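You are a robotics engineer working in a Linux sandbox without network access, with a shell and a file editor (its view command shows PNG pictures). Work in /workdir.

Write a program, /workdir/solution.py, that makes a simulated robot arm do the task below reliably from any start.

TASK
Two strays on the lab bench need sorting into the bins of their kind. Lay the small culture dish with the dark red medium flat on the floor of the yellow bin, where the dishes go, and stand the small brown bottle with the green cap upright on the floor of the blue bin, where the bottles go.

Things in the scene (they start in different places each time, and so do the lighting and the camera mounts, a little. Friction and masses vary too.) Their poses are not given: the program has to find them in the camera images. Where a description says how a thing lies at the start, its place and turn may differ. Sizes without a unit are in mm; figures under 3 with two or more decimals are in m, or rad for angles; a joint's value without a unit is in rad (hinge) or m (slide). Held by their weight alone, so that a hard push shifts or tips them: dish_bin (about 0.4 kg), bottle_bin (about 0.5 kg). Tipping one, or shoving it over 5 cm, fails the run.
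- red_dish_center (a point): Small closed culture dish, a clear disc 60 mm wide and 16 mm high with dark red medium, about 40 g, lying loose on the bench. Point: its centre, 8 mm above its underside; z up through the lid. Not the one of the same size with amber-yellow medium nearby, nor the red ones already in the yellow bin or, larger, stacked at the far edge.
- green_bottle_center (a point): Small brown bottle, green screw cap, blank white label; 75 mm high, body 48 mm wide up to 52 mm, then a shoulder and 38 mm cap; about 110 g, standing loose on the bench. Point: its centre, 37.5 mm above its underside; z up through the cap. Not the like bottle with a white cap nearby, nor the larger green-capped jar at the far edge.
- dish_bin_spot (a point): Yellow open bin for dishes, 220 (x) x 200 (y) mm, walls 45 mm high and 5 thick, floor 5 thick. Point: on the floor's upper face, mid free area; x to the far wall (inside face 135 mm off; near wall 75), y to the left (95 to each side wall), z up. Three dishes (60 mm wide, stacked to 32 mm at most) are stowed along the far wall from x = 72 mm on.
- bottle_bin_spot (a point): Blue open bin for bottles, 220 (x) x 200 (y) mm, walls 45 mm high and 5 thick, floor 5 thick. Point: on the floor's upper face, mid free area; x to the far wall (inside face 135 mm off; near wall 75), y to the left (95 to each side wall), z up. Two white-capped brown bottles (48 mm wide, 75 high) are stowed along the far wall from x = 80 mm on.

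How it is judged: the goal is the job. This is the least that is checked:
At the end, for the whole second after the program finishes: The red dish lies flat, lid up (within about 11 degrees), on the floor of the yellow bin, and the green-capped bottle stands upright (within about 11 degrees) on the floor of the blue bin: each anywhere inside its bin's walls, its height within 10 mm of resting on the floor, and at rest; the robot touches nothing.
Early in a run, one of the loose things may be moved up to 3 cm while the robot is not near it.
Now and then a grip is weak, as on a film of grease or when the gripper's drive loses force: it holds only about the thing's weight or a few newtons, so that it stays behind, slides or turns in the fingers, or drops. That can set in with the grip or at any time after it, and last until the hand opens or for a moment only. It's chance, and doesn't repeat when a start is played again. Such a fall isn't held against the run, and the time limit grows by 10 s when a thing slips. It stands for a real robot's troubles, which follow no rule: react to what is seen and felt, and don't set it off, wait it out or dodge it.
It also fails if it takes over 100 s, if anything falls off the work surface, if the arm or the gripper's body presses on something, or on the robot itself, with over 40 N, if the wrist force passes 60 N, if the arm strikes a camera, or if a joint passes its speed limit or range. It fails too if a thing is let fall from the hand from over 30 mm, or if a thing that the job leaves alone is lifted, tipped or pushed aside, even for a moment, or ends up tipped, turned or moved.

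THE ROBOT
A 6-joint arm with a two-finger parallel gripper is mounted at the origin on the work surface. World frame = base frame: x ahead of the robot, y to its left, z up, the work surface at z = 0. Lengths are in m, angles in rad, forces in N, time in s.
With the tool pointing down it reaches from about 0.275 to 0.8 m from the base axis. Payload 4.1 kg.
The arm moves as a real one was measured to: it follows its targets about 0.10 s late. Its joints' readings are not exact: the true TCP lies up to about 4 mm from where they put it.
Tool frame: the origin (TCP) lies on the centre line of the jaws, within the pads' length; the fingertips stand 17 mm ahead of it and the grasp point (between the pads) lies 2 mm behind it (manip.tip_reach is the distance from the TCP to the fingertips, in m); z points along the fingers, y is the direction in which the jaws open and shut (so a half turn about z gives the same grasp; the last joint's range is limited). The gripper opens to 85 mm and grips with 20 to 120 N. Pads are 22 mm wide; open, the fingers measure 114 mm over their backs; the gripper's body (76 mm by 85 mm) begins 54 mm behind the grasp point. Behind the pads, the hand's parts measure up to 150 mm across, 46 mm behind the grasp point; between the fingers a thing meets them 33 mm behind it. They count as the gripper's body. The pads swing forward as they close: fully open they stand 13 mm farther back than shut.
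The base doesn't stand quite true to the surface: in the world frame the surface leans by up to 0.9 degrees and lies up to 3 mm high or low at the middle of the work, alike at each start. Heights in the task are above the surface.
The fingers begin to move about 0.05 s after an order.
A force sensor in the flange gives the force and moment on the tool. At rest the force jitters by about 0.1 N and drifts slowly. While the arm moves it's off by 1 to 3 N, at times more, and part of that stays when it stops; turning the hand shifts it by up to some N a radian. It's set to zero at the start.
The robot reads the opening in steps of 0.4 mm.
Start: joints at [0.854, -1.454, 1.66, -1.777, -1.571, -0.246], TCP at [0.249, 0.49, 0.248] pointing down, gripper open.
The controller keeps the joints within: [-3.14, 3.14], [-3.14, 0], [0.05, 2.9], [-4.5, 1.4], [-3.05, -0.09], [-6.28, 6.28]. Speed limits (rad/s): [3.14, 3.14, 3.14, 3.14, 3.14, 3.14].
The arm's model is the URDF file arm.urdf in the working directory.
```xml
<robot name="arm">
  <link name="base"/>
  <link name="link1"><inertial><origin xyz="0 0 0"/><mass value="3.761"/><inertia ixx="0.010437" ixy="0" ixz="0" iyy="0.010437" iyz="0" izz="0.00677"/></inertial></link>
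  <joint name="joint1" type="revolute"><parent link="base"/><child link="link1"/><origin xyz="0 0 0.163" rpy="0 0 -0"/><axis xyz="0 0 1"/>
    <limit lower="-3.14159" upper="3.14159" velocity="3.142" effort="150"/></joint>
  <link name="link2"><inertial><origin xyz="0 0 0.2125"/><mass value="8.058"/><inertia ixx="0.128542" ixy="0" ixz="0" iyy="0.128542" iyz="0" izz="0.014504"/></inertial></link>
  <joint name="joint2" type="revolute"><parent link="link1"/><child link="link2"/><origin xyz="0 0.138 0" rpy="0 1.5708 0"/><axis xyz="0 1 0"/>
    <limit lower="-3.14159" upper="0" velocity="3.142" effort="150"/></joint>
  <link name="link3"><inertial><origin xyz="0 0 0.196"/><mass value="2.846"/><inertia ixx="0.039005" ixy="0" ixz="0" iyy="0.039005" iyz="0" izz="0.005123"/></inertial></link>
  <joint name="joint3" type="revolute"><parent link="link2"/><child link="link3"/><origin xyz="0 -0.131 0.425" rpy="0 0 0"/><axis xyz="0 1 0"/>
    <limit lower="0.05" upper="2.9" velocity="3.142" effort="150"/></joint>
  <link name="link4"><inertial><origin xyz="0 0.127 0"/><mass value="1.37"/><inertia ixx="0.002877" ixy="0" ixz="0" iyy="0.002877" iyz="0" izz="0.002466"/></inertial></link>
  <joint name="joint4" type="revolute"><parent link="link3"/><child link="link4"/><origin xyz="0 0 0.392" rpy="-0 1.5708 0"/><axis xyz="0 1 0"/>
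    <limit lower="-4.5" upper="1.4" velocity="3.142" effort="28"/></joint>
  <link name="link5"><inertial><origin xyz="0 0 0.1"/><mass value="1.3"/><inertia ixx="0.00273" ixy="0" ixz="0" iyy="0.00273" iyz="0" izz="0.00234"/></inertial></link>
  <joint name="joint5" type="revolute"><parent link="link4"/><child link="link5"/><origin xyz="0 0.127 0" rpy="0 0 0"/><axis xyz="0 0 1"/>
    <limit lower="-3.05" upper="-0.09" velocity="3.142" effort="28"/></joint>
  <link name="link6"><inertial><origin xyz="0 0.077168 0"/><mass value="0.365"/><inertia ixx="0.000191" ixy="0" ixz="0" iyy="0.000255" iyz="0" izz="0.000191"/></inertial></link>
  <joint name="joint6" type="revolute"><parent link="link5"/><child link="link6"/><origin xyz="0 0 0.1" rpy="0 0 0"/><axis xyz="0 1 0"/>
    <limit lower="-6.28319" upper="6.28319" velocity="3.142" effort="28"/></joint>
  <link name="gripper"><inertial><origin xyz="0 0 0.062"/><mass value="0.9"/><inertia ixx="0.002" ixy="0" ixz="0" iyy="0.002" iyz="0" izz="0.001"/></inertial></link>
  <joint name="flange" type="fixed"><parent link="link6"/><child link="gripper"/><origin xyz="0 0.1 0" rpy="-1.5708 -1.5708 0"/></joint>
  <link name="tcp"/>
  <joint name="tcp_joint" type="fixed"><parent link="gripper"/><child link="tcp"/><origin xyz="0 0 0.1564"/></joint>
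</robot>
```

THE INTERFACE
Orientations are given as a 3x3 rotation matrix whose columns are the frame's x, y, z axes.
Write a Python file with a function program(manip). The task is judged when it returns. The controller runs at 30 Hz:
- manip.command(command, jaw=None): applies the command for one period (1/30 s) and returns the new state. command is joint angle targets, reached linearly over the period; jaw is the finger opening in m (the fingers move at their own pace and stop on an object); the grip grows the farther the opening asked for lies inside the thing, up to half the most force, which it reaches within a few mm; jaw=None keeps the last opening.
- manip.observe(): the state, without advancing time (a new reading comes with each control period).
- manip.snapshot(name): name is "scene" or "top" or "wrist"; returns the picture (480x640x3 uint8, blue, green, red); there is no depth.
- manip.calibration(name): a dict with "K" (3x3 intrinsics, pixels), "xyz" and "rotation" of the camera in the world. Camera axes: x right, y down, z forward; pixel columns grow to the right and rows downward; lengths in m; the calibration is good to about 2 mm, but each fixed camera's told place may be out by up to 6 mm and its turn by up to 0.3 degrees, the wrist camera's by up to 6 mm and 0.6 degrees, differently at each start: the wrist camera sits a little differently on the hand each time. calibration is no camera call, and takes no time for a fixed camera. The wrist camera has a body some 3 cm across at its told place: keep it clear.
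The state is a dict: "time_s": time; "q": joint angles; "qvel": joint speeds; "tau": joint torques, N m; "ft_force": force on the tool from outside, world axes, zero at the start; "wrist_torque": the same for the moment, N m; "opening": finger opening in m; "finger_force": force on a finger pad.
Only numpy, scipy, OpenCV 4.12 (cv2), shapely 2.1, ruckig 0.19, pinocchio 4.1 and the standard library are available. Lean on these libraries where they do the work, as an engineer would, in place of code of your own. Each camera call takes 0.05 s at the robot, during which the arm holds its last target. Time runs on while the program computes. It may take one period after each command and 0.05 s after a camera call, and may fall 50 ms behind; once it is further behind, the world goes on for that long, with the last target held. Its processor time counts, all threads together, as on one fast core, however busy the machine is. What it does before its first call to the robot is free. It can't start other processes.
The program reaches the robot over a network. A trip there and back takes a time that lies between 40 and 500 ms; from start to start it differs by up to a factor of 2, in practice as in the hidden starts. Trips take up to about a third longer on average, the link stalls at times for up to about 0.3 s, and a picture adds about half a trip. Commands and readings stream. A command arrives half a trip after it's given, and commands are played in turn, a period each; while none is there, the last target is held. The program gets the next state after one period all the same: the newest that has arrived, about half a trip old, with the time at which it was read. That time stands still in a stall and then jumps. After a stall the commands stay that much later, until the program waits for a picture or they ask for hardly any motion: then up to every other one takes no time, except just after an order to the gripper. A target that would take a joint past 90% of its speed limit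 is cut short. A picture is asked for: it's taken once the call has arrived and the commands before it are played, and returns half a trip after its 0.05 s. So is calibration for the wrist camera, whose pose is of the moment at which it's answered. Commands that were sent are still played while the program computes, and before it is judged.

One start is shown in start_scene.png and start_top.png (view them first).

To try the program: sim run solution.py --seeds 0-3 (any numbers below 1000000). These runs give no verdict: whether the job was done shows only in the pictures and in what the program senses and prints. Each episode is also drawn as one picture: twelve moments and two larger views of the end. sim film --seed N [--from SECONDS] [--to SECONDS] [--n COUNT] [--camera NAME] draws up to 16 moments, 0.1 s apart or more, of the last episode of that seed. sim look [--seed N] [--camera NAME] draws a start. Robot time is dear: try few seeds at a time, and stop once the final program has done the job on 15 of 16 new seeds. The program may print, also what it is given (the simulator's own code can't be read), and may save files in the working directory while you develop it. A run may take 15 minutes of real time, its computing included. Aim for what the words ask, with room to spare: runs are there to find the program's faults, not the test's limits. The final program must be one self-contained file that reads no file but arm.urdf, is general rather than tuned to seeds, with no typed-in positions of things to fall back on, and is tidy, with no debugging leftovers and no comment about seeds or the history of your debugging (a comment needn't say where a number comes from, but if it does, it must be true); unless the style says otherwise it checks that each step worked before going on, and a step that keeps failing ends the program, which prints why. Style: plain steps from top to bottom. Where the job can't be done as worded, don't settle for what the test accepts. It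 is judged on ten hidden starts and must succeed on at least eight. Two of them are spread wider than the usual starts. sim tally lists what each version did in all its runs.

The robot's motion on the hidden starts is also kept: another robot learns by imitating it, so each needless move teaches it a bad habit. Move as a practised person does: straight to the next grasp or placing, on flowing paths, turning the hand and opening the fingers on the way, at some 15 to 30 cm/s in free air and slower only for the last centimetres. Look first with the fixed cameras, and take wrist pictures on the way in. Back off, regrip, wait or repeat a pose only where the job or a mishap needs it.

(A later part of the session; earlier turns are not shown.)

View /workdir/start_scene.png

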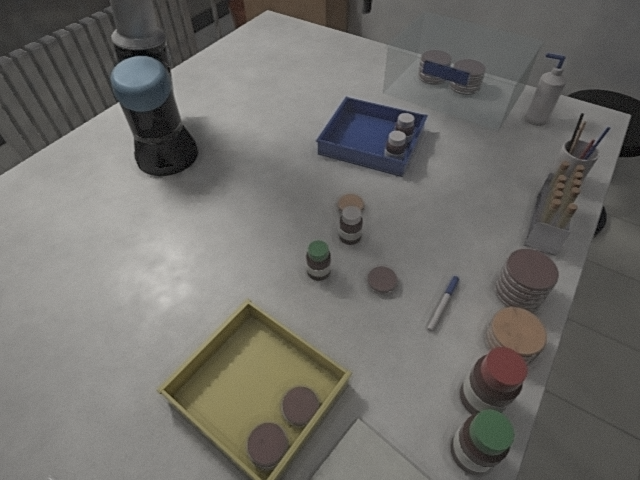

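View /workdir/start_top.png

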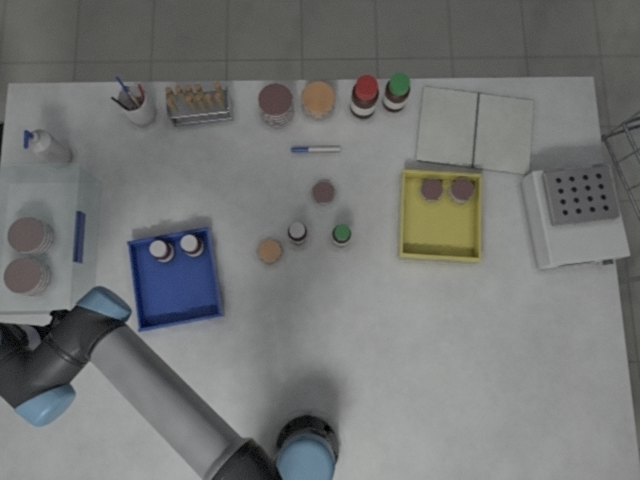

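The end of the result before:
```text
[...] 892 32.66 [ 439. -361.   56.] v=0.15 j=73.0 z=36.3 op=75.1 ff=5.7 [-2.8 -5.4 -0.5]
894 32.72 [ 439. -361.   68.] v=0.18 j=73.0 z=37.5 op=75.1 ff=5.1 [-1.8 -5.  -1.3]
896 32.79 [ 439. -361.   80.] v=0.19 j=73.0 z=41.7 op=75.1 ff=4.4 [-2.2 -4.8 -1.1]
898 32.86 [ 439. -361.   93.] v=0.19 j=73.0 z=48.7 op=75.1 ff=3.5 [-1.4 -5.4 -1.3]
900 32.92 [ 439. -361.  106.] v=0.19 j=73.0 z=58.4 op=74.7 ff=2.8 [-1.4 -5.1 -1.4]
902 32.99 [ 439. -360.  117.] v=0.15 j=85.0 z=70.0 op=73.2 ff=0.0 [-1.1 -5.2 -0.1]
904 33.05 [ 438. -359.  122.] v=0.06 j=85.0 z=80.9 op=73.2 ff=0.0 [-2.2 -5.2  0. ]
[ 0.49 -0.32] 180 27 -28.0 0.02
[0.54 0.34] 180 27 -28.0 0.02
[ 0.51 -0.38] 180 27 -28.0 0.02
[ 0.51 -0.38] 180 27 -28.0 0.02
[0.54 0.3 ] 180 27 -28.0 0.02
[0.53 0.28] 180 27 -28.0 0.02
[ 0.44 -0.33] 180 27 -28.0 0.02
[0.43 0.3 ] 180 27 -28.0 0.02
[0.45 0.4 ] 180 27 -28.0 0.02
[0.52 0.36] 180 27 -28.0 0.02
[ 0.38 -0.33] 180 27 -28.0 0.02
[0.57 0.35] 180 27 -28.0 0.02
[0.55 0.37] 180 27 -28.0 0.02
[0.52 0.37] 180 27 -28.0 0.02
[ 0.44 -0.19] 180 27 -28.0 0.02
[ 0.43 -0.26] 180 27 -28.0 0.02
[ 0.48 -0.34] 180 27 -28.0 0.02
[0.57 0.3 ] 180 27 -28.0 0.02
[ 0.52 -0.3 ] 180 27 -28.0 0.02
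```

```bash
cd /workdir; python3 - <<'E'
s=open('solution.py').read()
i=s.index("def roomy_lie");j=s.index("def arch");s=s[:i]+s[j:]
i=s.index("    else:           # lay it");j=s.index("    goal, _ = roomiest")
s=s[:i]+'''    else:           # lay it with its cap to the near wall, where there is room for a leaning grasp
        cap_way = stray.bin.yaw + np.pi
        held_at = (arm.pose[:2] - stray.xy) @ heading(stray.toppled)
        xy = spot + (held_at - 0.022) * heading(cap_way)
        poses = [[*xy, floor + LYING_Z, wrapped(yaw + cap_way - stray.toppled), 0]]
'''+s[j:]
i=s.index("def leaning_grasp");j=s.index("             for lean in")
s=s[:i]+'''def leaning_grasp(stray, scene, yaw, enough):
    """For a toppled bottle: the hand leans over its cap, ready to turn it upright."""
    xy = stray.xy + (LYING_GRIP - stray.height / 2) * heading(stray.toppled)
    poses = [[*xy, floor_z(xy, scene.bins) + LYING_Z, wrapped(stray.toppled + half), side * lean]
'''+s[j:]
s=s.replace("leaning_grasp(stray, stray.xy, stray.toppled, scene","leaning_grasp(stray, scene")
open('solution.py','w').write(s)
E
cat solution.py dbg_tail.py drop_tail.py > drop.py; sim run drop.py --seeds 15;sim run drop.py --seeds 23
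```

```text
seed 15: ran (38.78 s, 0.1 s of it while the program computed)
  peaks (forces smoothed over 0.04 s; joint_speed as a share of its limit): {'wrist_N': 30.48, 'joint_speed': 0.49}
  printed:
    4.7 locate green True d=[ 3. -1.] z=112.9 yaw,tilt=[63.  0.] top=None op=85.0 ff=0.0 Fmax=1
    6.6 grasp green True d=[0. 0.] z=48.0 yaw,tilt=[63.  0.] top=None op=46.7 ff=25.9 Fmax=4
    DROP at 0.75 dist to spot 0.071
    The green-capped bottle slipped out of the fingers.
    10.3 locate green True d=[-42. -39.] z=110.4 yaw,tilt=[28.  0.] top=-128 op=85.0 ff=0.0 Fmax=2
    11.9 locate green True d=[1. 1.] z=110.0 yaw,tilt=[52.  0.] top=-128 op=85.0 ff=0.0 Fmax=1
    13.9 grasp green True d=[0. 0.] z=31.1 yaw,tilt=[52.  0.] top=-128 op=46.7 ff=33.9 Fmax=2
    16.7 touch_down green True d=[0. 0.] z=30.8 yaw,tilt=[-5.  0.] top=-128 op=47.5 ff=6.4 Fmax=5
    18.0 locate green True d=[23. -2.] z=110.0 yaw,tilt=[-5.  0.] top=175 op=85.0 ff=0.0 Fmax=3
    21.0 grasp green True d=[0. 0.] z=31.0 yaw,tilt=[ -5. -42.] top=175 op=46.7 ff=27.2 Fmax=5
    25.5 touch_down green True d=[0. 0.] z=51.0 yaw,tilt=[110.  48.] top=175 op=47.5 ff=7.3 Fmax=7
    27.5 locate green True d=[ 3. -6.] z=110.0 yaw,tilt=[155.   0.] top=None op=85.0 ff=0.0 Fmax=4
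    29.5 locate red True d=[-1. -2.] z=111.8 yaw,tilt=[155.   0.] top=None op=85.0 ff=0.0 Fmax=4
    31.5 grasp red True d=[0. 0.] z=16.0 yaw,tilt=[155.   0.] top=None op=59.0 ff=23.9 Fmax=19
    35.1 touch_down red True d=[0. 0.] z=20.9 yaw,tilt=[155.   0.] top=None op=59.4 ff=13.4 Fmax=8
    36.2 seen_in_bin green True d=[0. 0.] z=117.5 yaw,tilt=[155.   0.] top=None op=80.0 ff=0.0 Fmax=0
    36.8 seen_in_bin red True d=[0. 0.] z=117.5 yaw,tilt=[155.   0.] top=None op=80.0 ff=0.0 Fmax=3
    Done: both strays are in their bins.
    data/run_17620.pkl
seed 15 drawn, picture: /workdir/pics/film_37_15.png
1 run
seed 23: ran (20.89 s, 0.09 s of it while the program computed)
  peaks (forces smoothed over 0.04 s; joint_speed as a share of its limit): {'wrist_N': 7.55, 'joint_speed': 0.42}
  printed:
    3.6 locate red True d=[-3. -2.] z=115.4 yaw,tilt=[63.  0.] top=None op=85.0 ff=0.0 Fmax=1
    5.3 grasp red True d=[0. 0.] z=16.0 yaw,tilt=[63.  0.] top=None op=59.4 ff=12.1 Fmax=13
    7.9 touch_down red True d=[0. 0.] z=21.0 yaw,tilt=[23.  0.] top=None op=59.4 ff=13.8 Fmax=8
    10.7 locate green True d=[2. 2.] z=113.2 yaw,tilt=[23.  0.] top=None op=85.0 ff=0.0 Fmax=3
    12.3 grasp green True d=[0. 0.] z=48.0 yaw,tilt=[23.  0.] top=None op=46.7 ff=30.2 Fmax=4
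    DROP at 0.48 dist to spot 0.174
    The green-capped bottle slipped out of the fingers.
    16.0 locate green False d=[0. 0.] z=111.7 yaw,tilt=[83.  0.] top=None op=85.0 ff=0.0 Fmax=3
    Stopped: no camera shows the green-capped bottle where it could be picked up.
    data/run_30962.pkl
seed 23 drawn, picture: /workdir/pics/film_38_23.png
1 run
```

```bash
cd /workdir; python3 t8.py 30962
```

View /workdir/m1.png

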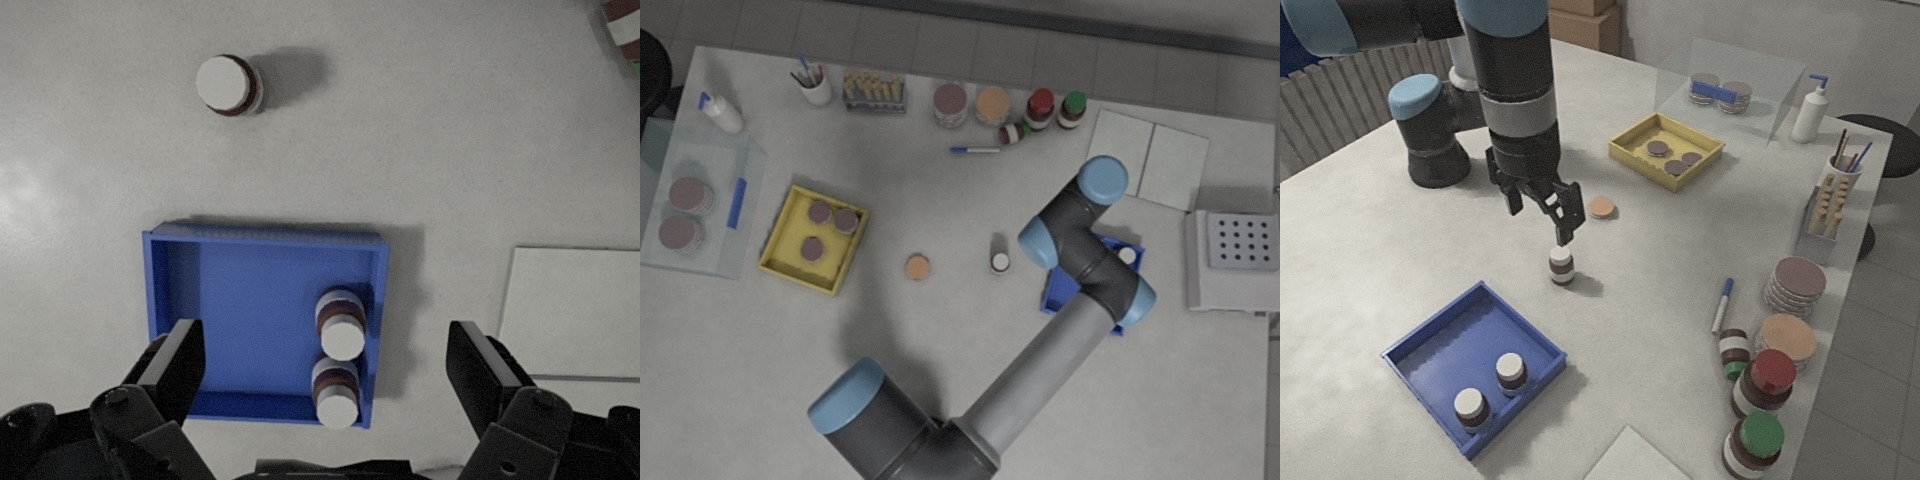

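```bash
cd /workdir; for s in $(seq 100 189); do p=$(sim look --seed $s --camera top | cut -d' ' -f2); cp $p data/top_$s.png; done
python3 - <<'E'
s=open('solution.py').read()
def rep(a,b):
    global s
    assert s.count(a)==1,a
    s=s.replace(a,b)
i=s.index("def find_bin(");j=s.index("def find_white_bottle")
s=s[:i]+'''def find_bin(view, colour, stowed_height):
    """Fit a rectangle to what the bin's silhouette covers both at its foot and at its rim."""
    best, least_misfit = None, 0.025
    for level in (0.25, 0.35, 0.45, 0.55):      # the higher levels shed the arm's pale blue caps
        for blob in view.blobs(colour, level)[:3]:
            footprint = view.shape(blob, 0) & view.shape(blob, BIN_WALL)
            if footprint.area < 0.6 * BIN_SIZE.prod():
                continue
            box = footprint.minimum_rotated_rectangle
            sides = np.diff(shapely.get_coordinates(box)[:3], axis=0)
            along, across = sorted(sides, key=lambda side: -abs(side[0]))
            misfit = np.abs(np.linalg.norm([along, across], axis=1) - BIN_SIZE).max()
            if misfit < least_misfit and in_reach(middle(box)):
                best, least_misfit = Bin(middle(box), np.arctan(along[1] / along[0]), stowed_height), misfit
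    return best


'''+s[j:]
rep("REACH = (0.275, 0.80)","REACH = (0.26, 0.82)    # with some play for the cameras' errors")
rep("REACH[1] + 0.03","REACH[1]")
rep("if np.hypot(*middle(shape)) > REACH[1]:","if np.hypot(*middle(shape)) > REACH[1] and not any(inside(b.outline, middle(shape)) for b in bins):")
open('solution.py','w').write(s)
E
cat > t5.py <<'E'
from solution import *
import pickle,glob,time
class M:
    def __init__(s,d):s.d=d
    def snapshot(s,n):return s.d[n][0]
    def calibration(s,n):return s.d[n][1]
for f in glob.glob('data/cap*'):
    C=pickle.load(open(f,'rb'));print([[find_bin(View(*C[n]),c,0) for c in('yellow','blue')] for n in('top','scene')])
c=pickle.load(open('data/exp0.pkl','rb'))['top'][1];R=[];rooms=[]
for f in sorted(glob.glob('data/top*')):
    im=cv2.imread(f)
    try: sc=survey(M({'top':(im,c)}))
    except KeyError: print(f,'FAIL');R.append((-1,im));continue
    miss={'pen','amber dish','white bottle'}-set(sc.obstacles);v=View(im,c)
    for n,p in sc.obstacles.items():
        for x in v.project(p):cv2.circle(im,tuple(x.round().astype(int)),1,{'r':(0,0,255),'g':(0,255,0),'w':(255,255,0),'a':(0,255,255)}.get(n[0],(255,0,255)),-1)
    cv2.putText(im,f[9:-4],(300,350),0,.7,(0,0,0),2)
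    p=np.array([.249,.49,.248,1.1,0]);r=1
    for s in in_best_order(sc,p):
        g=best_grasp(s,sc,p[3]);p=g.pose;r=min(r,g.room);note_stray(s,sc,s.bin.spot)
    rooms.append((round(r*1e3),f))
    if miss:print(f,miss)
    R.append((0 if miss or r<.018 else np.linalg.norm(sc.bins[1].centre-[.3,.5]),im))
print(sorted(rooms)[:8]);R=[r[1][70:370,70:570] for r in sorted(R,key=lambda r:r[0])[:9]]
cv2.imwrite('m0.png',np.vstack([np.hstack(R[i*3:i*3+3]) for i in range(3)]))
E
python3 t5.py
```

View /workdir/m0.png

```text
[[Bin(centre=array([ 0.49413207, -0.37450359]), yaw=np.float64(0.22579144933060494), stowed_height=0), Bin(centre=array([0.47502188, 0.39952425]), yaw=np.float64(-0.04042820669351086), stowed_height=0)], [Bin(centre=array([ 0.50152801, -0.38336703]), yaw=np.float64(0.22501091579508165), stowed_height=0), Bin(centre=array([0.48169306, 0.38590444]), yaw=np.float64(-0.059094616724521785), stowed_height=0)]]
[[Bin(centre=array([0.51572143, 0.3434274 ]), yaw=np.float64(-0.2446987332427234), stowed_height=0), Bin(centre=array([ 0.54642361, -0.29941528]), yaw=np.float64(0.1082926438014129), stowed_height=0)], [Bin(centre=array([0.51025393, 0.34789428]), yaw=np.float64(-0.24242276422243775), stowed_height=0), Bin(centre=array([ 0.54161408, -0.29513099]), yaw=np.float64(0.11428335587294323), stowed_height=0)]]
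data/top_158.png {'amber dish'}
[(20, 'data/top_180.png'), (21, 'data/top_102.png'), (24, 'data/top_28.png'), (25, 'data/top_109.png'), (25, 'data/top_112.png'), (25, 'data/top_162.png'), (25, 'data/top_177.png'), (27, 'data/top_123.png')]
```

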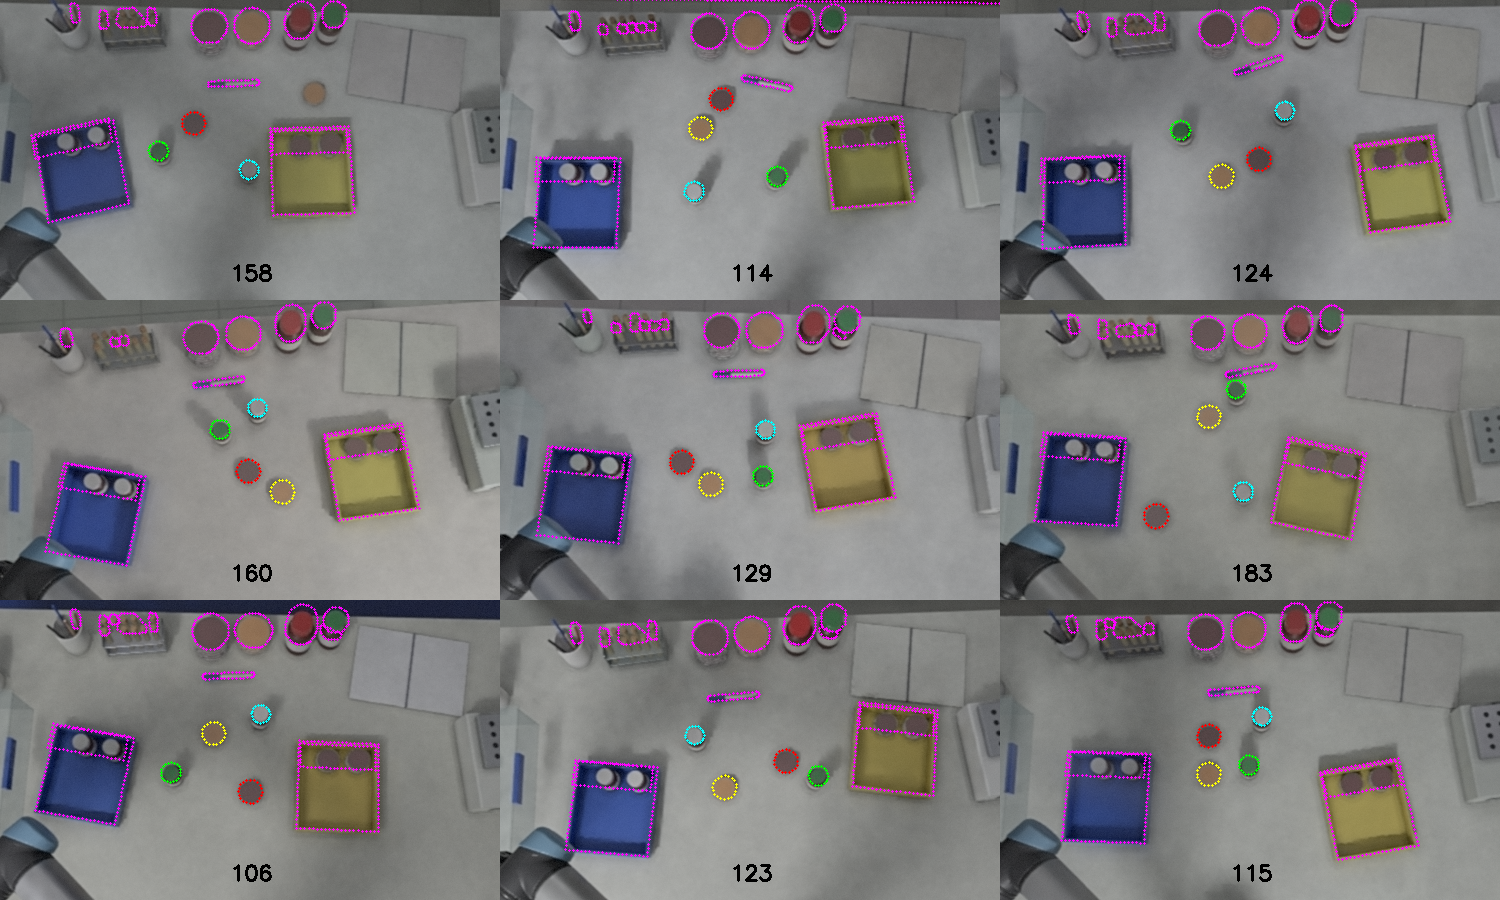

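```bash
cd /workdir; python3 - <<'E'
s=open('solution.py').read()
def rep(a,b):
    global s
    assert s.count(a)==1,a
    s=s.replace(a,b)
rep('''    right, left = sorted(b.centre[1] for b in bins)
    between_bins = open_bench(shapely.box(REACH[0], right, REACH[1], left), bins)''','''    side = max(abs(b.centre[1]) for b in bins)
    between_bins = open_bench(shapely.box(REACH[0], -side, REACH[1], side), bins)''')
rep("        if np.hypot(*middle(shape)) > REACH[1] and not any(","        far = np.hypot(*middle(shape)) > REACH[1]\n        if far and shape.area < 0.02 and not any(")
open('solution.py','w').write(s)
E
python3 t5.py | tail -n +3; awk 'length>110' solution.py; sed -n 1,95p solution.py; sim run solution.py --seeds 5000-5007
```

```text
[(20, 'data/top_180.png'), (21, 'data/top_102.png'), (24, 'data/top_28.png'), (25, 'data/top_109.png'), (25, 'data/top_112.png'), (25, 'data/top_162.png'), (25, 'data/top_177.png'), (27, 'data/top_123.png')]
"""Sort two strays: the red dish into the yellow bin, the green-capped bottle into the blue one.

The steps are in program() at the bottom. Lengths are in m, angles in rad, forces in N.
A hand pose is (x, y, z, yaw, tilt) of the TCP; at tilt 0 the fingers point straight down,
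and a positive tilt leans the hand towards its camera's side.
"""
from dataclasses import dataclass
from itertools import combinations
from typing import NamedTuple

import cv2
import numpy as np
import pinocchio as pin
import ruckig
import shapely
from scipy.ndimage import gaussian_filter1d, median_filter
from scipy.optimize import least_squares
from shapely import affinity

DT = 1 / 30
REACH = (0.26, 0.82)    # with some play for the cameras' errors
SPEED = 0.28            # in free air
TURN_LENGTH = 0.17      # a turn of 1 rad takes as long as this much path
TILT_LENGTH = 0.26      # the same for a tilt
HOVER = 0.115           # TCP height for wrist pictures: the fingertips clear the bottles
OPEN = 0.085
JAW_PLAY = 0.020        # opening beyond a thing's width when the fingers pass it
FIRM = 0.002            # jaw order inside the thing for a grip of about 30 N
EASED = 10              # grip for setting down: a thing that hangs low slides back up in the fingers
GRIP_RATE = 18000       # grip per m of jaw order
BIN_SIZE = np.array([0.220, 0.200])
BIN_WALL, BIN_FLOOR = 0.045, 0.005
FINGER_ROW = 290        # the fingers show below this row of a wrist picture
LYING_GRIP = 0.046      # a toppled bottle is gripped this far from its base
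LYING_Z = 0.026         # and this high over what it lies on
TRIES = 8               # looks from above per stray

MODEL = pin.buildModelFromUrdf("arm.urdf")
DATA = MODEL.createData()
TCP = MODEL.getFrameId("tcp")
cv2.setNumThreads(1)


class Failure(Exception):
    """A step can't be done; the message says why."""


class Grasp(NamedTuple):
    pose: np.ndarray
    room: float             # from the hand to the nearest obstacle
    span: float             # between the pads


@dataclass
class Bin:
    centre: np.ndarray
    yaw: float
    stowed_height: float

    def area(self, x0, x1, half_width):
        """A rectangle given about the bin's centre, x towards its far wall."""
        box = affinity.rotate(shapely.box(x0, -half_width, x1, half_width), self.yaw, (0, 0), True)
        return affinity.translate(box, *self.centre)

    @property
    def outline(self):
        return self.area(-0.110, 0.110, 0.100)

    @property
    def stowed(self):
        """The strip along the far wall that is taken already."""
        return self.area(0.045, 0.105, 0.095)

    @property
    def spot(self):
        return self.centre - 0.030 * heading(self.yaw)


@dataclass
class Stray:
    name: str
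    colour: str             # of its mark: the dish's medium, the bottle's cap
    mark_width: float
    mark_height: float
    width: float
    height: float
    grip_height: float      # of the TCP over its underside
    carry_speed: float
    bin: Bin
    xy: np.ndarray = None
    toppled: float = None   # if it lies on its side, the direction its cap points in
    in_bin: bool = False
    span: float = None      # between the pads in the present grasp


seed 5000: ran (20.62 s, 0.1 s of it while the program computed)
  peaks (forces smoothed over 0.04 s; joint_speed as a share of its limit): {'wrist_N': 8.39, 'joint_speed': 0.17}
  printed:
    Done: both strays are in their bins.
seed 5001: ran (19.19 s, 0.12 s of it while the program computed)
  peaks (forces smoothed over 0.04 s; joint_speed as a share of its limit): {'wrist_N': 8.78, 'joint_speed': 0.2}
  printed:
    Done: both strays are in their bins.
seed 5002: ran (19.64 s, 0.1 s of it while the program computed)
  peaks (forces smoothed over 0.04 s; joint_speed as a share of its limit): {'wrist_N': 8.26, 'joint_speed': 0.33}
  printed:
    Done: both strays are in their bins.
seed 5003: ran (20.35 s, 0.1 s of it while the program computed)
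  peaks (forces smoothed over 0.04 s; joint_speed as a share of its limit): {'wrist_N': 9.72, 'joint_speed': 0.29}
  printed:
    Done: both strays are in their bins.
seed 5004: ran (27.46 s, 0.09 s of it while the program computed)
  peaks (forces smoothed over 0.04 s; joint_speed as a share of its limit): {'wrist_N': 10.81, 'joint_speed': 0.45}
  printed:
    The green-capped bottle slipped out of the fingers.
    Done: both strays are in their bins.
seed 5005: ran (19.02 s, 0.08 s of it while the program computed)
  peaks (forces smoothed over 0.04 s; joint_speed as a share of its limit): {'wrist_N': 8.63, 'joint_speed': 0.21}
  printed:
    Done: both strays are in their bins.
seed 5006: ran (23.38 s, 0.12 s of it while the program computed)
  peaks (forces smoothed over 0.04 s; joint_speed as a share of its limit): {'wrist_N': 12.48, 'joint_speed': 0.4}
  printed:
    The red dish wasn't felt to touch down.
    Done: both strays are in their bins.
seed 5007: ran (19.75 s, 0.1 s of it while the program computed)
  peaks (forces smoothed over 0.04 s; joint_speed as a share of its limit): {'wrist_N': 9.34, 'joint_speed': 0.23}
  printed:
    Done: both strays are in their bins.
seed 5000 drawn, picture: /workdir/pics/film_46_5000.png
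seed 5001 drawn, picture: /workdir/pics/film_46_5001.png
seed 5002 drawn, picture: /workdir/pics/film_46_5002.png
seed 5003 drawn, picture: /workdir/pics/film_46_5003.png
seed 5004 drawn, picture: /workdir/pics/film_46_5004.png
seed 5005 drawn, picture: /workdir/pics/film_46_5005.png
seed 5006 drawn, picture: /workdir/pics/film_46_5006.png
seed 5007 drawn, picture: /workdir/pics/film_46_5007.png
8 run
```

```bash
cd /workdir; sim run solution.py --seeds 5008-5015 | grep -v -e drawn -e printed; python3 -c "
import cv2,glob,numpy as np
R=[cv2.resize(cv2.imread(glob.glob(f'pics/film_*_{s}.png')[0])[675:],None,fx=.8,fy=.8,interpolation=cv2.INTER_AREA) for s in range(5000,5016)]
for k in (0,1):cv2.imwrite(f'm{k}.png',np.vstack([np.hstack(R[k*8+i:k*8+i+2]) for i in (0,2,4,6)]))"
```

View /workdir/m0.png

View /workdir/m1.png

View /workdir/pics/film_46_5004.png

```text
seed 5008: ran (18.83 s, 0.12 s of it while the program computed)
  peaks (forces smoothed over 0.04 s; joint_speed as a share of its limit): {'wrist_N': 10.52, 'joint_speed': 0.21}
    Done: both strays are in their bins.
seed 5009: ran (17.76 s, 0.11 s of it while the program computed)
  peaks (forces smoothed over 0.04 s; joint_speed as a share of its limit): {'wrist_N': 12.34, 'joint_speed': 0.2}
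    Done: both strays are in their bins.
seed 5010: ran (17.92 s, 0.1 s of it while the program computed)
  peaks (forces smoothed over 0.04 s; joint_speed as a share of its limit): {'wrist_N': 6.97, 'joint_speed': 0.2}
    Done: both strays are in their bins.
seed 5011: ran (20.28 s, 0.12 s of it while the program computed)
  peaks (forces smoothed over 0.04 s; joint_speed as a share of its limit): {'wrist_N': 9.19, 'joint_speed': 0.19}
    Done: both strays are in their bins.
seed 5012: ran (19.74 s, 0.12 s of it while the program computed)
  peaks (forces smoothed over 0.04 s; joint_speed as a share of its limit): {'wrist_N': 7.15, 'joint_speed': 0.17}
    Done: both strays are in their bins.
seed 5013: ran (19.29 s, 0.11 s of it while the program computed)
  peaks (forces smoothed over 0.04 s; joint_speed as a share of its limit): {'wrist_N': 11.39, 'joint_speed': 0.2}
    Done: both strays are in their bins.
seed 5014: ran (17.62 s, 0.12 s of it while the program computed)
  peaks (forces smoothed over 0.04 s; joint_speed as a share of its limit): {'wrist_N': 7.54, 'joint_speed': 0.27}
    Done: both strays are in their bins.
seed 5015: ran (18.24 s, 0.12 s of it while the program computed)
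  peaks (forces smoothed over 0.04 s; joint_speed as a share of its limit): {'wrist_N': 9.56, 'joint_speed': 0.23}
    Done: both strays are in their bins.
8 run
```

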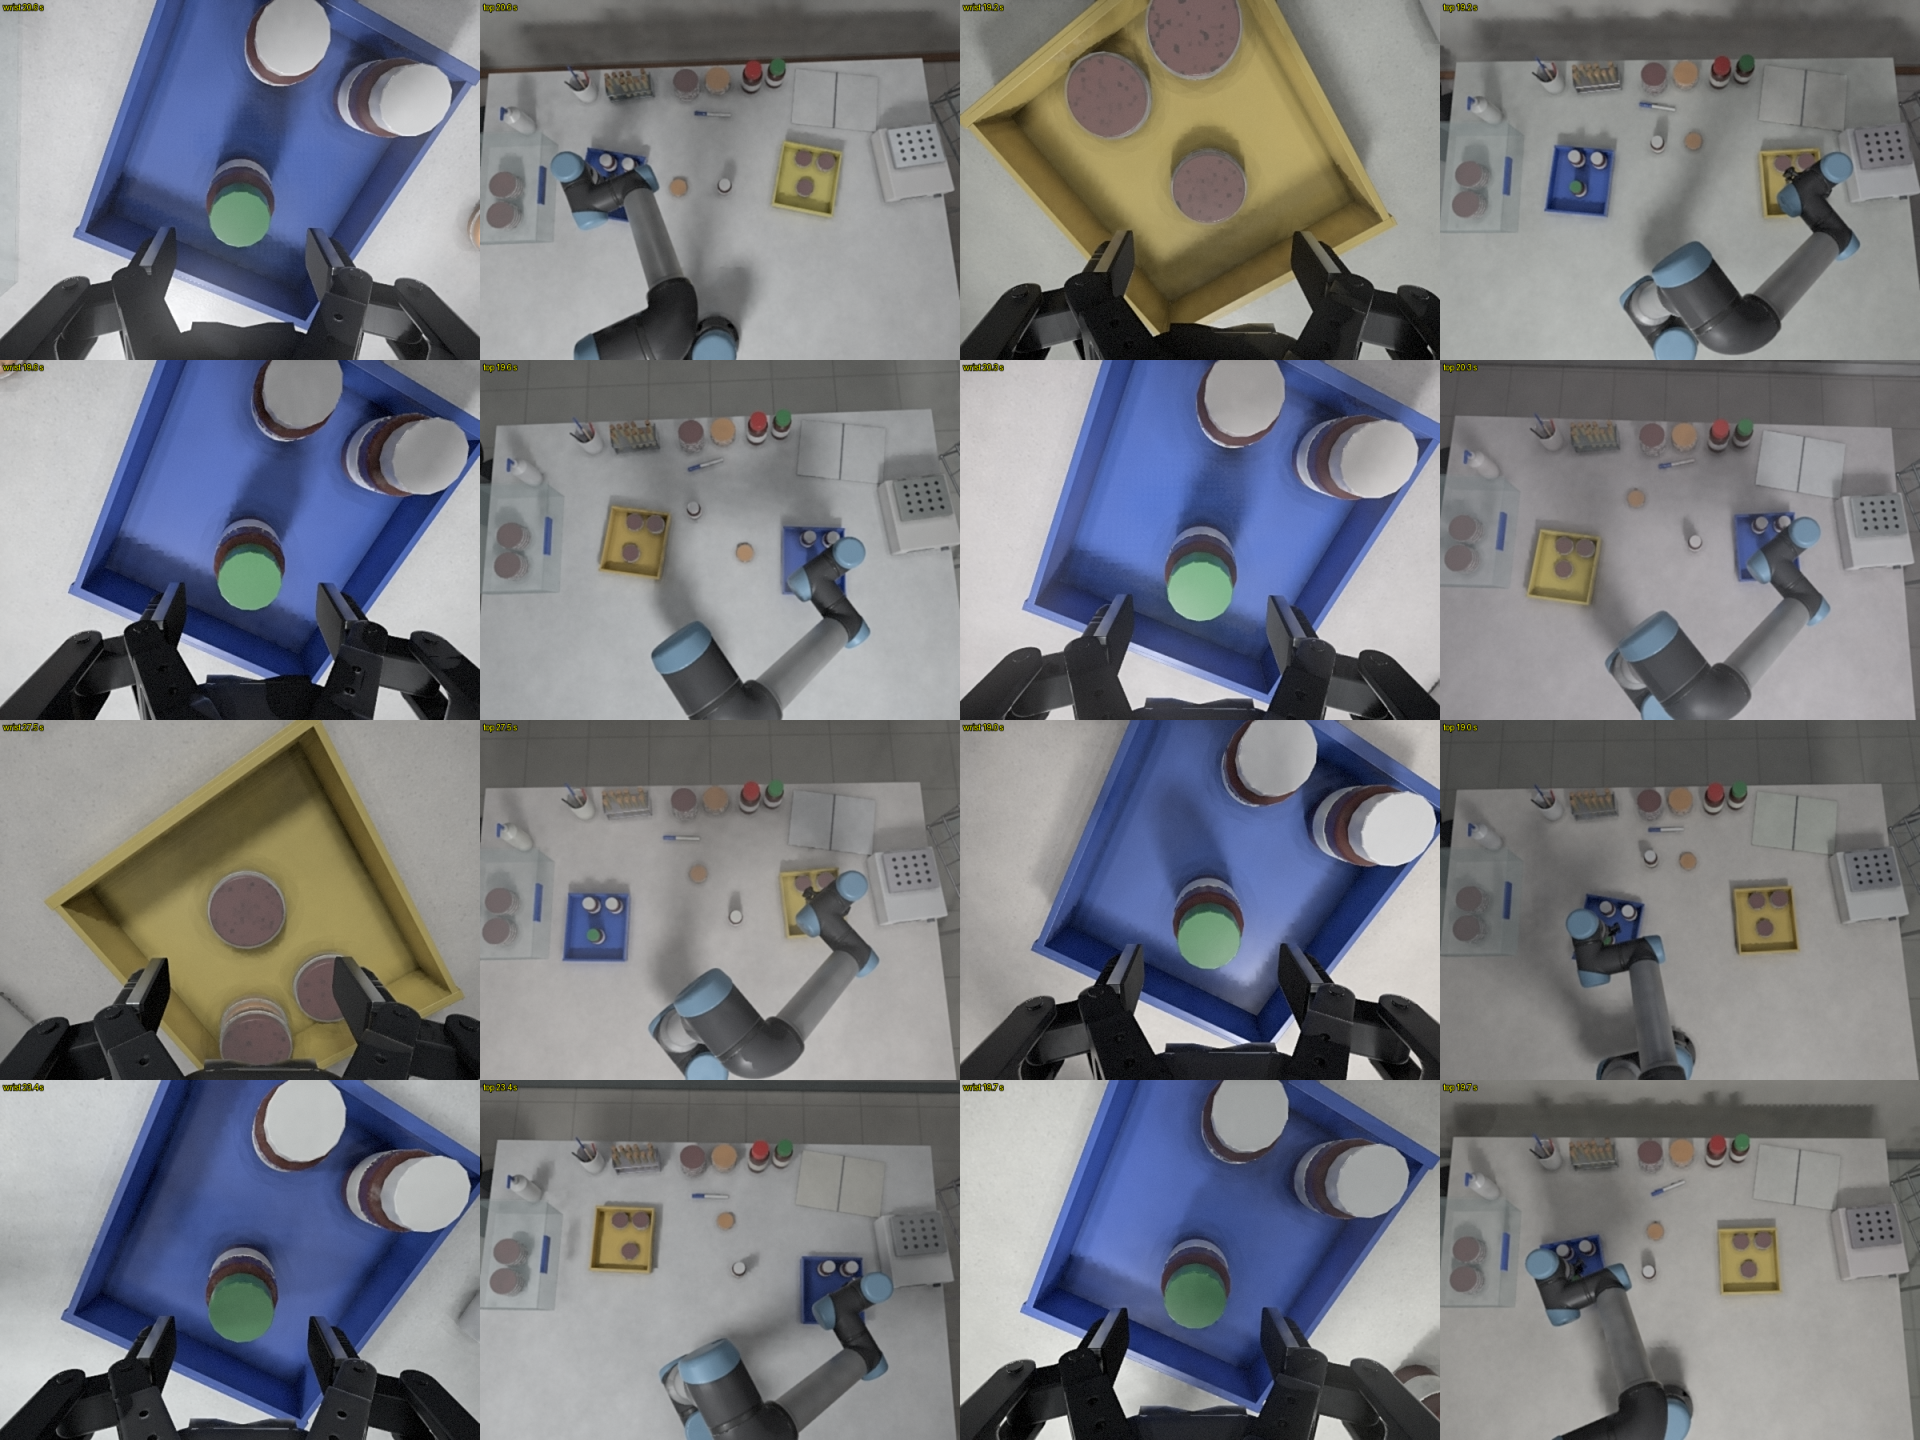

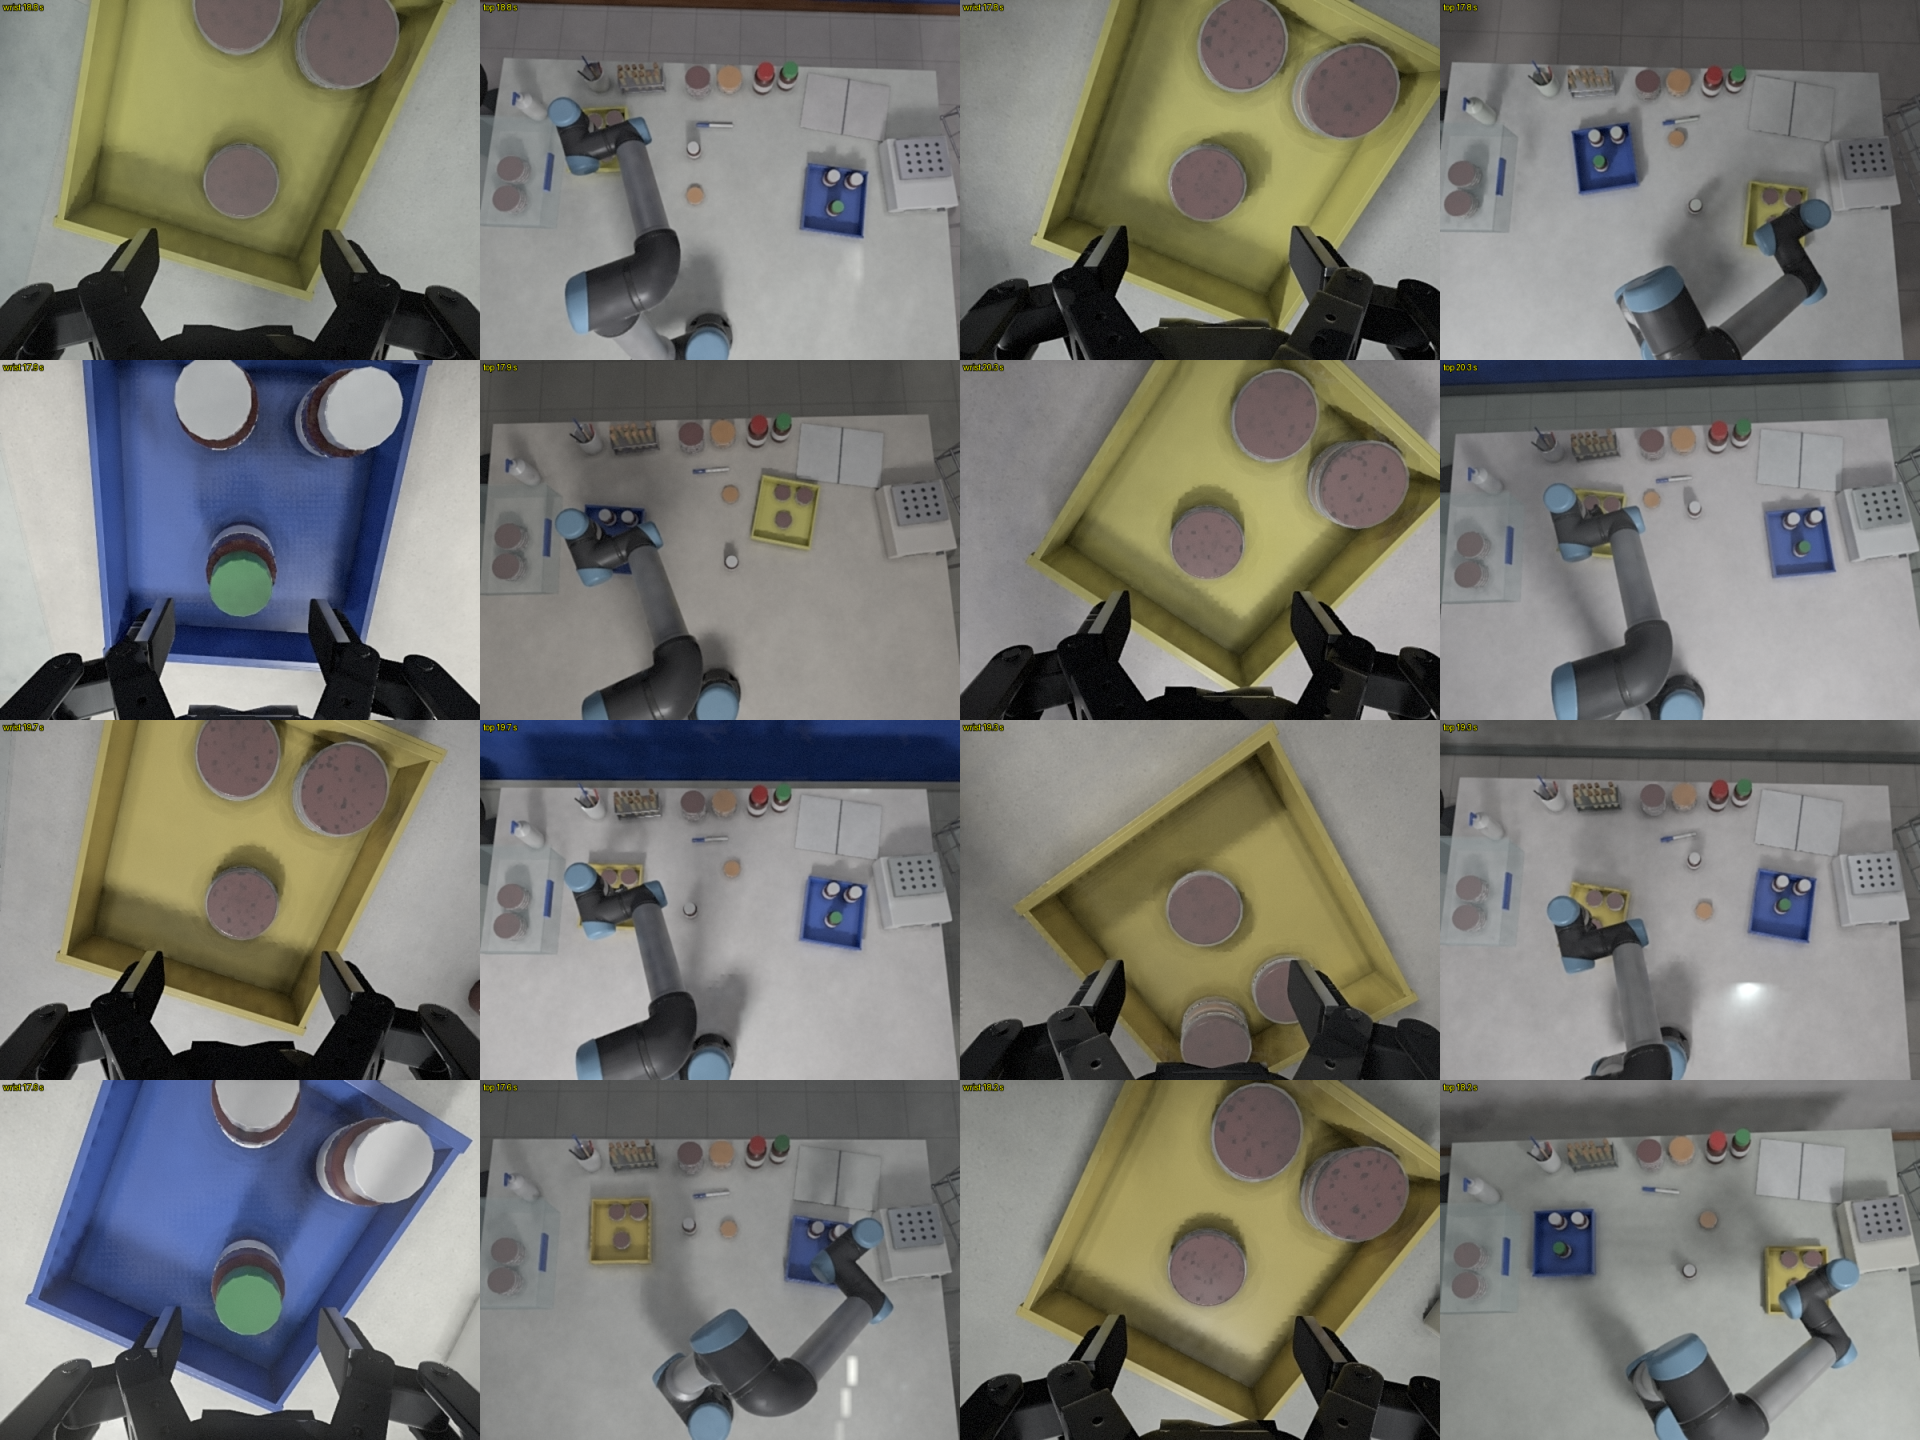

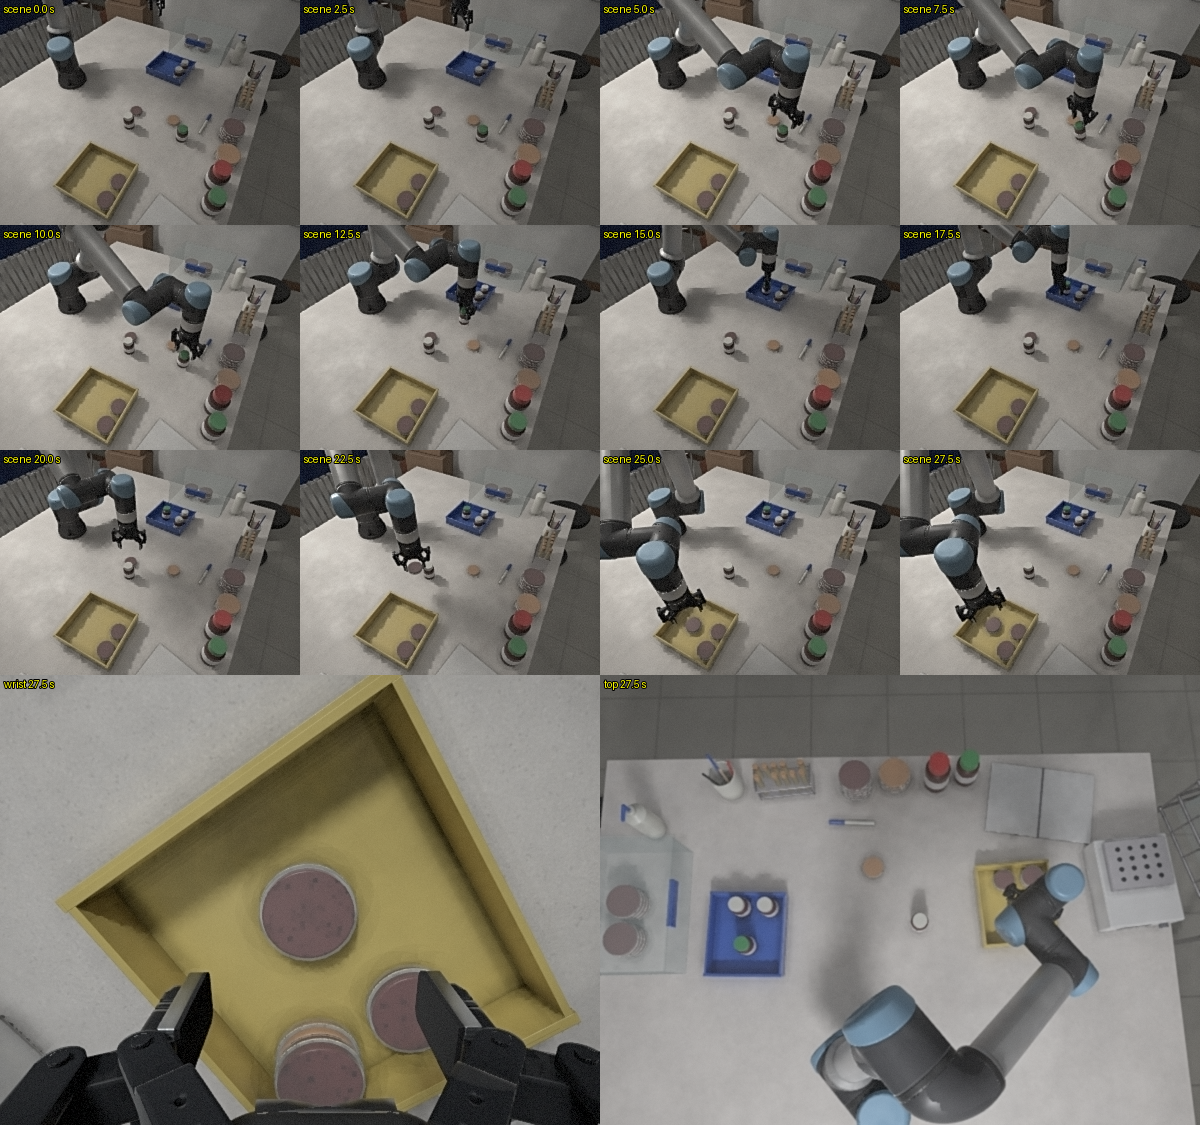

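```bash
cd /workdir; sim tally; mkdir -p dev; mv cap.py core.py exp.py dbg*.py drop*.py t[0-9]*.py m[0-9].png data dev/; rm -rf __pycache__; ls; grep -n -i -E "seed|debug|pickle|open\(" solution.py; wc -l solution.py
```

```text
version 1, cap.py: 2 runs, on seeds 0-1; peak wrist force 0 N, highest fall 0 mm, largest shift of a thing to be left alone 0 mm
version 2, exp.py: 1 runs, on seeds 0; peak wrist force 71 N, highest fall 0 mm, largest shift of a thing to be left alone 0 mm
version 3, exp.py: 1 runs, on seeds 0; peak wrist force 57 N, highest fall 0 mm, largest shift of a thing to be left alone 0 mm
version 4, exp.py: 1 runs, on seeds 1; peak wrist force 35 N, highest fall 0 mm, largest shift of a thing to be left alone 0 mm
version 5, dbg.py: 12 runs, on seeds 0-3,10,16,19,21-22,28,30,32; peak wrist force 9 N, highest fall 0 mm, largest shift of a thing to be left alone 0 mm
version 6, drop.py: 4 runs, on seeds 11-14; peak wrist force 9 N, highest fall 70 mm, largest shift of a thing to be left alone 0 mm
version 7, drop.py: 4 runs, on seeds 11-14; peak wrist force 65 N, highest fall 88 mm, largest shift of a thing to be left alone 0 mm
version 8, drop.py: 4 runs, on seeds 13-15,17; peak wrist force 62 N, highest fall 56 mm, largest shift of a thing to be left alone 0 mm
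version 9, drop.py: 5 runs, on seeds 13-15,23-24; peak wrist force 11 N, highest fall 63 mm, largest shift of a thing to be left alone 0 mm
version 10, drop.py: 2 runs, on seeds 15,23; peak wrist force 10 N, highest fall 44 mm, largest shift of a thing to be left alone 0 mm
version 11, drop.py: 2 runs, on seeds 15,23; peak wrist force 30 N, highest fall 74 mm, largest shift of a thing to be left alone 0 mm
version 12, solution.py as it stands: 16 runs, on seeds 5000-5015; peak wrist force 12 N, highest fall 1 mm, largest shift of a thing to be left alone 0 mm
arm.urdf
dev
pics
solution.py
start_scene.png
start_top.png
827 solution.py
```

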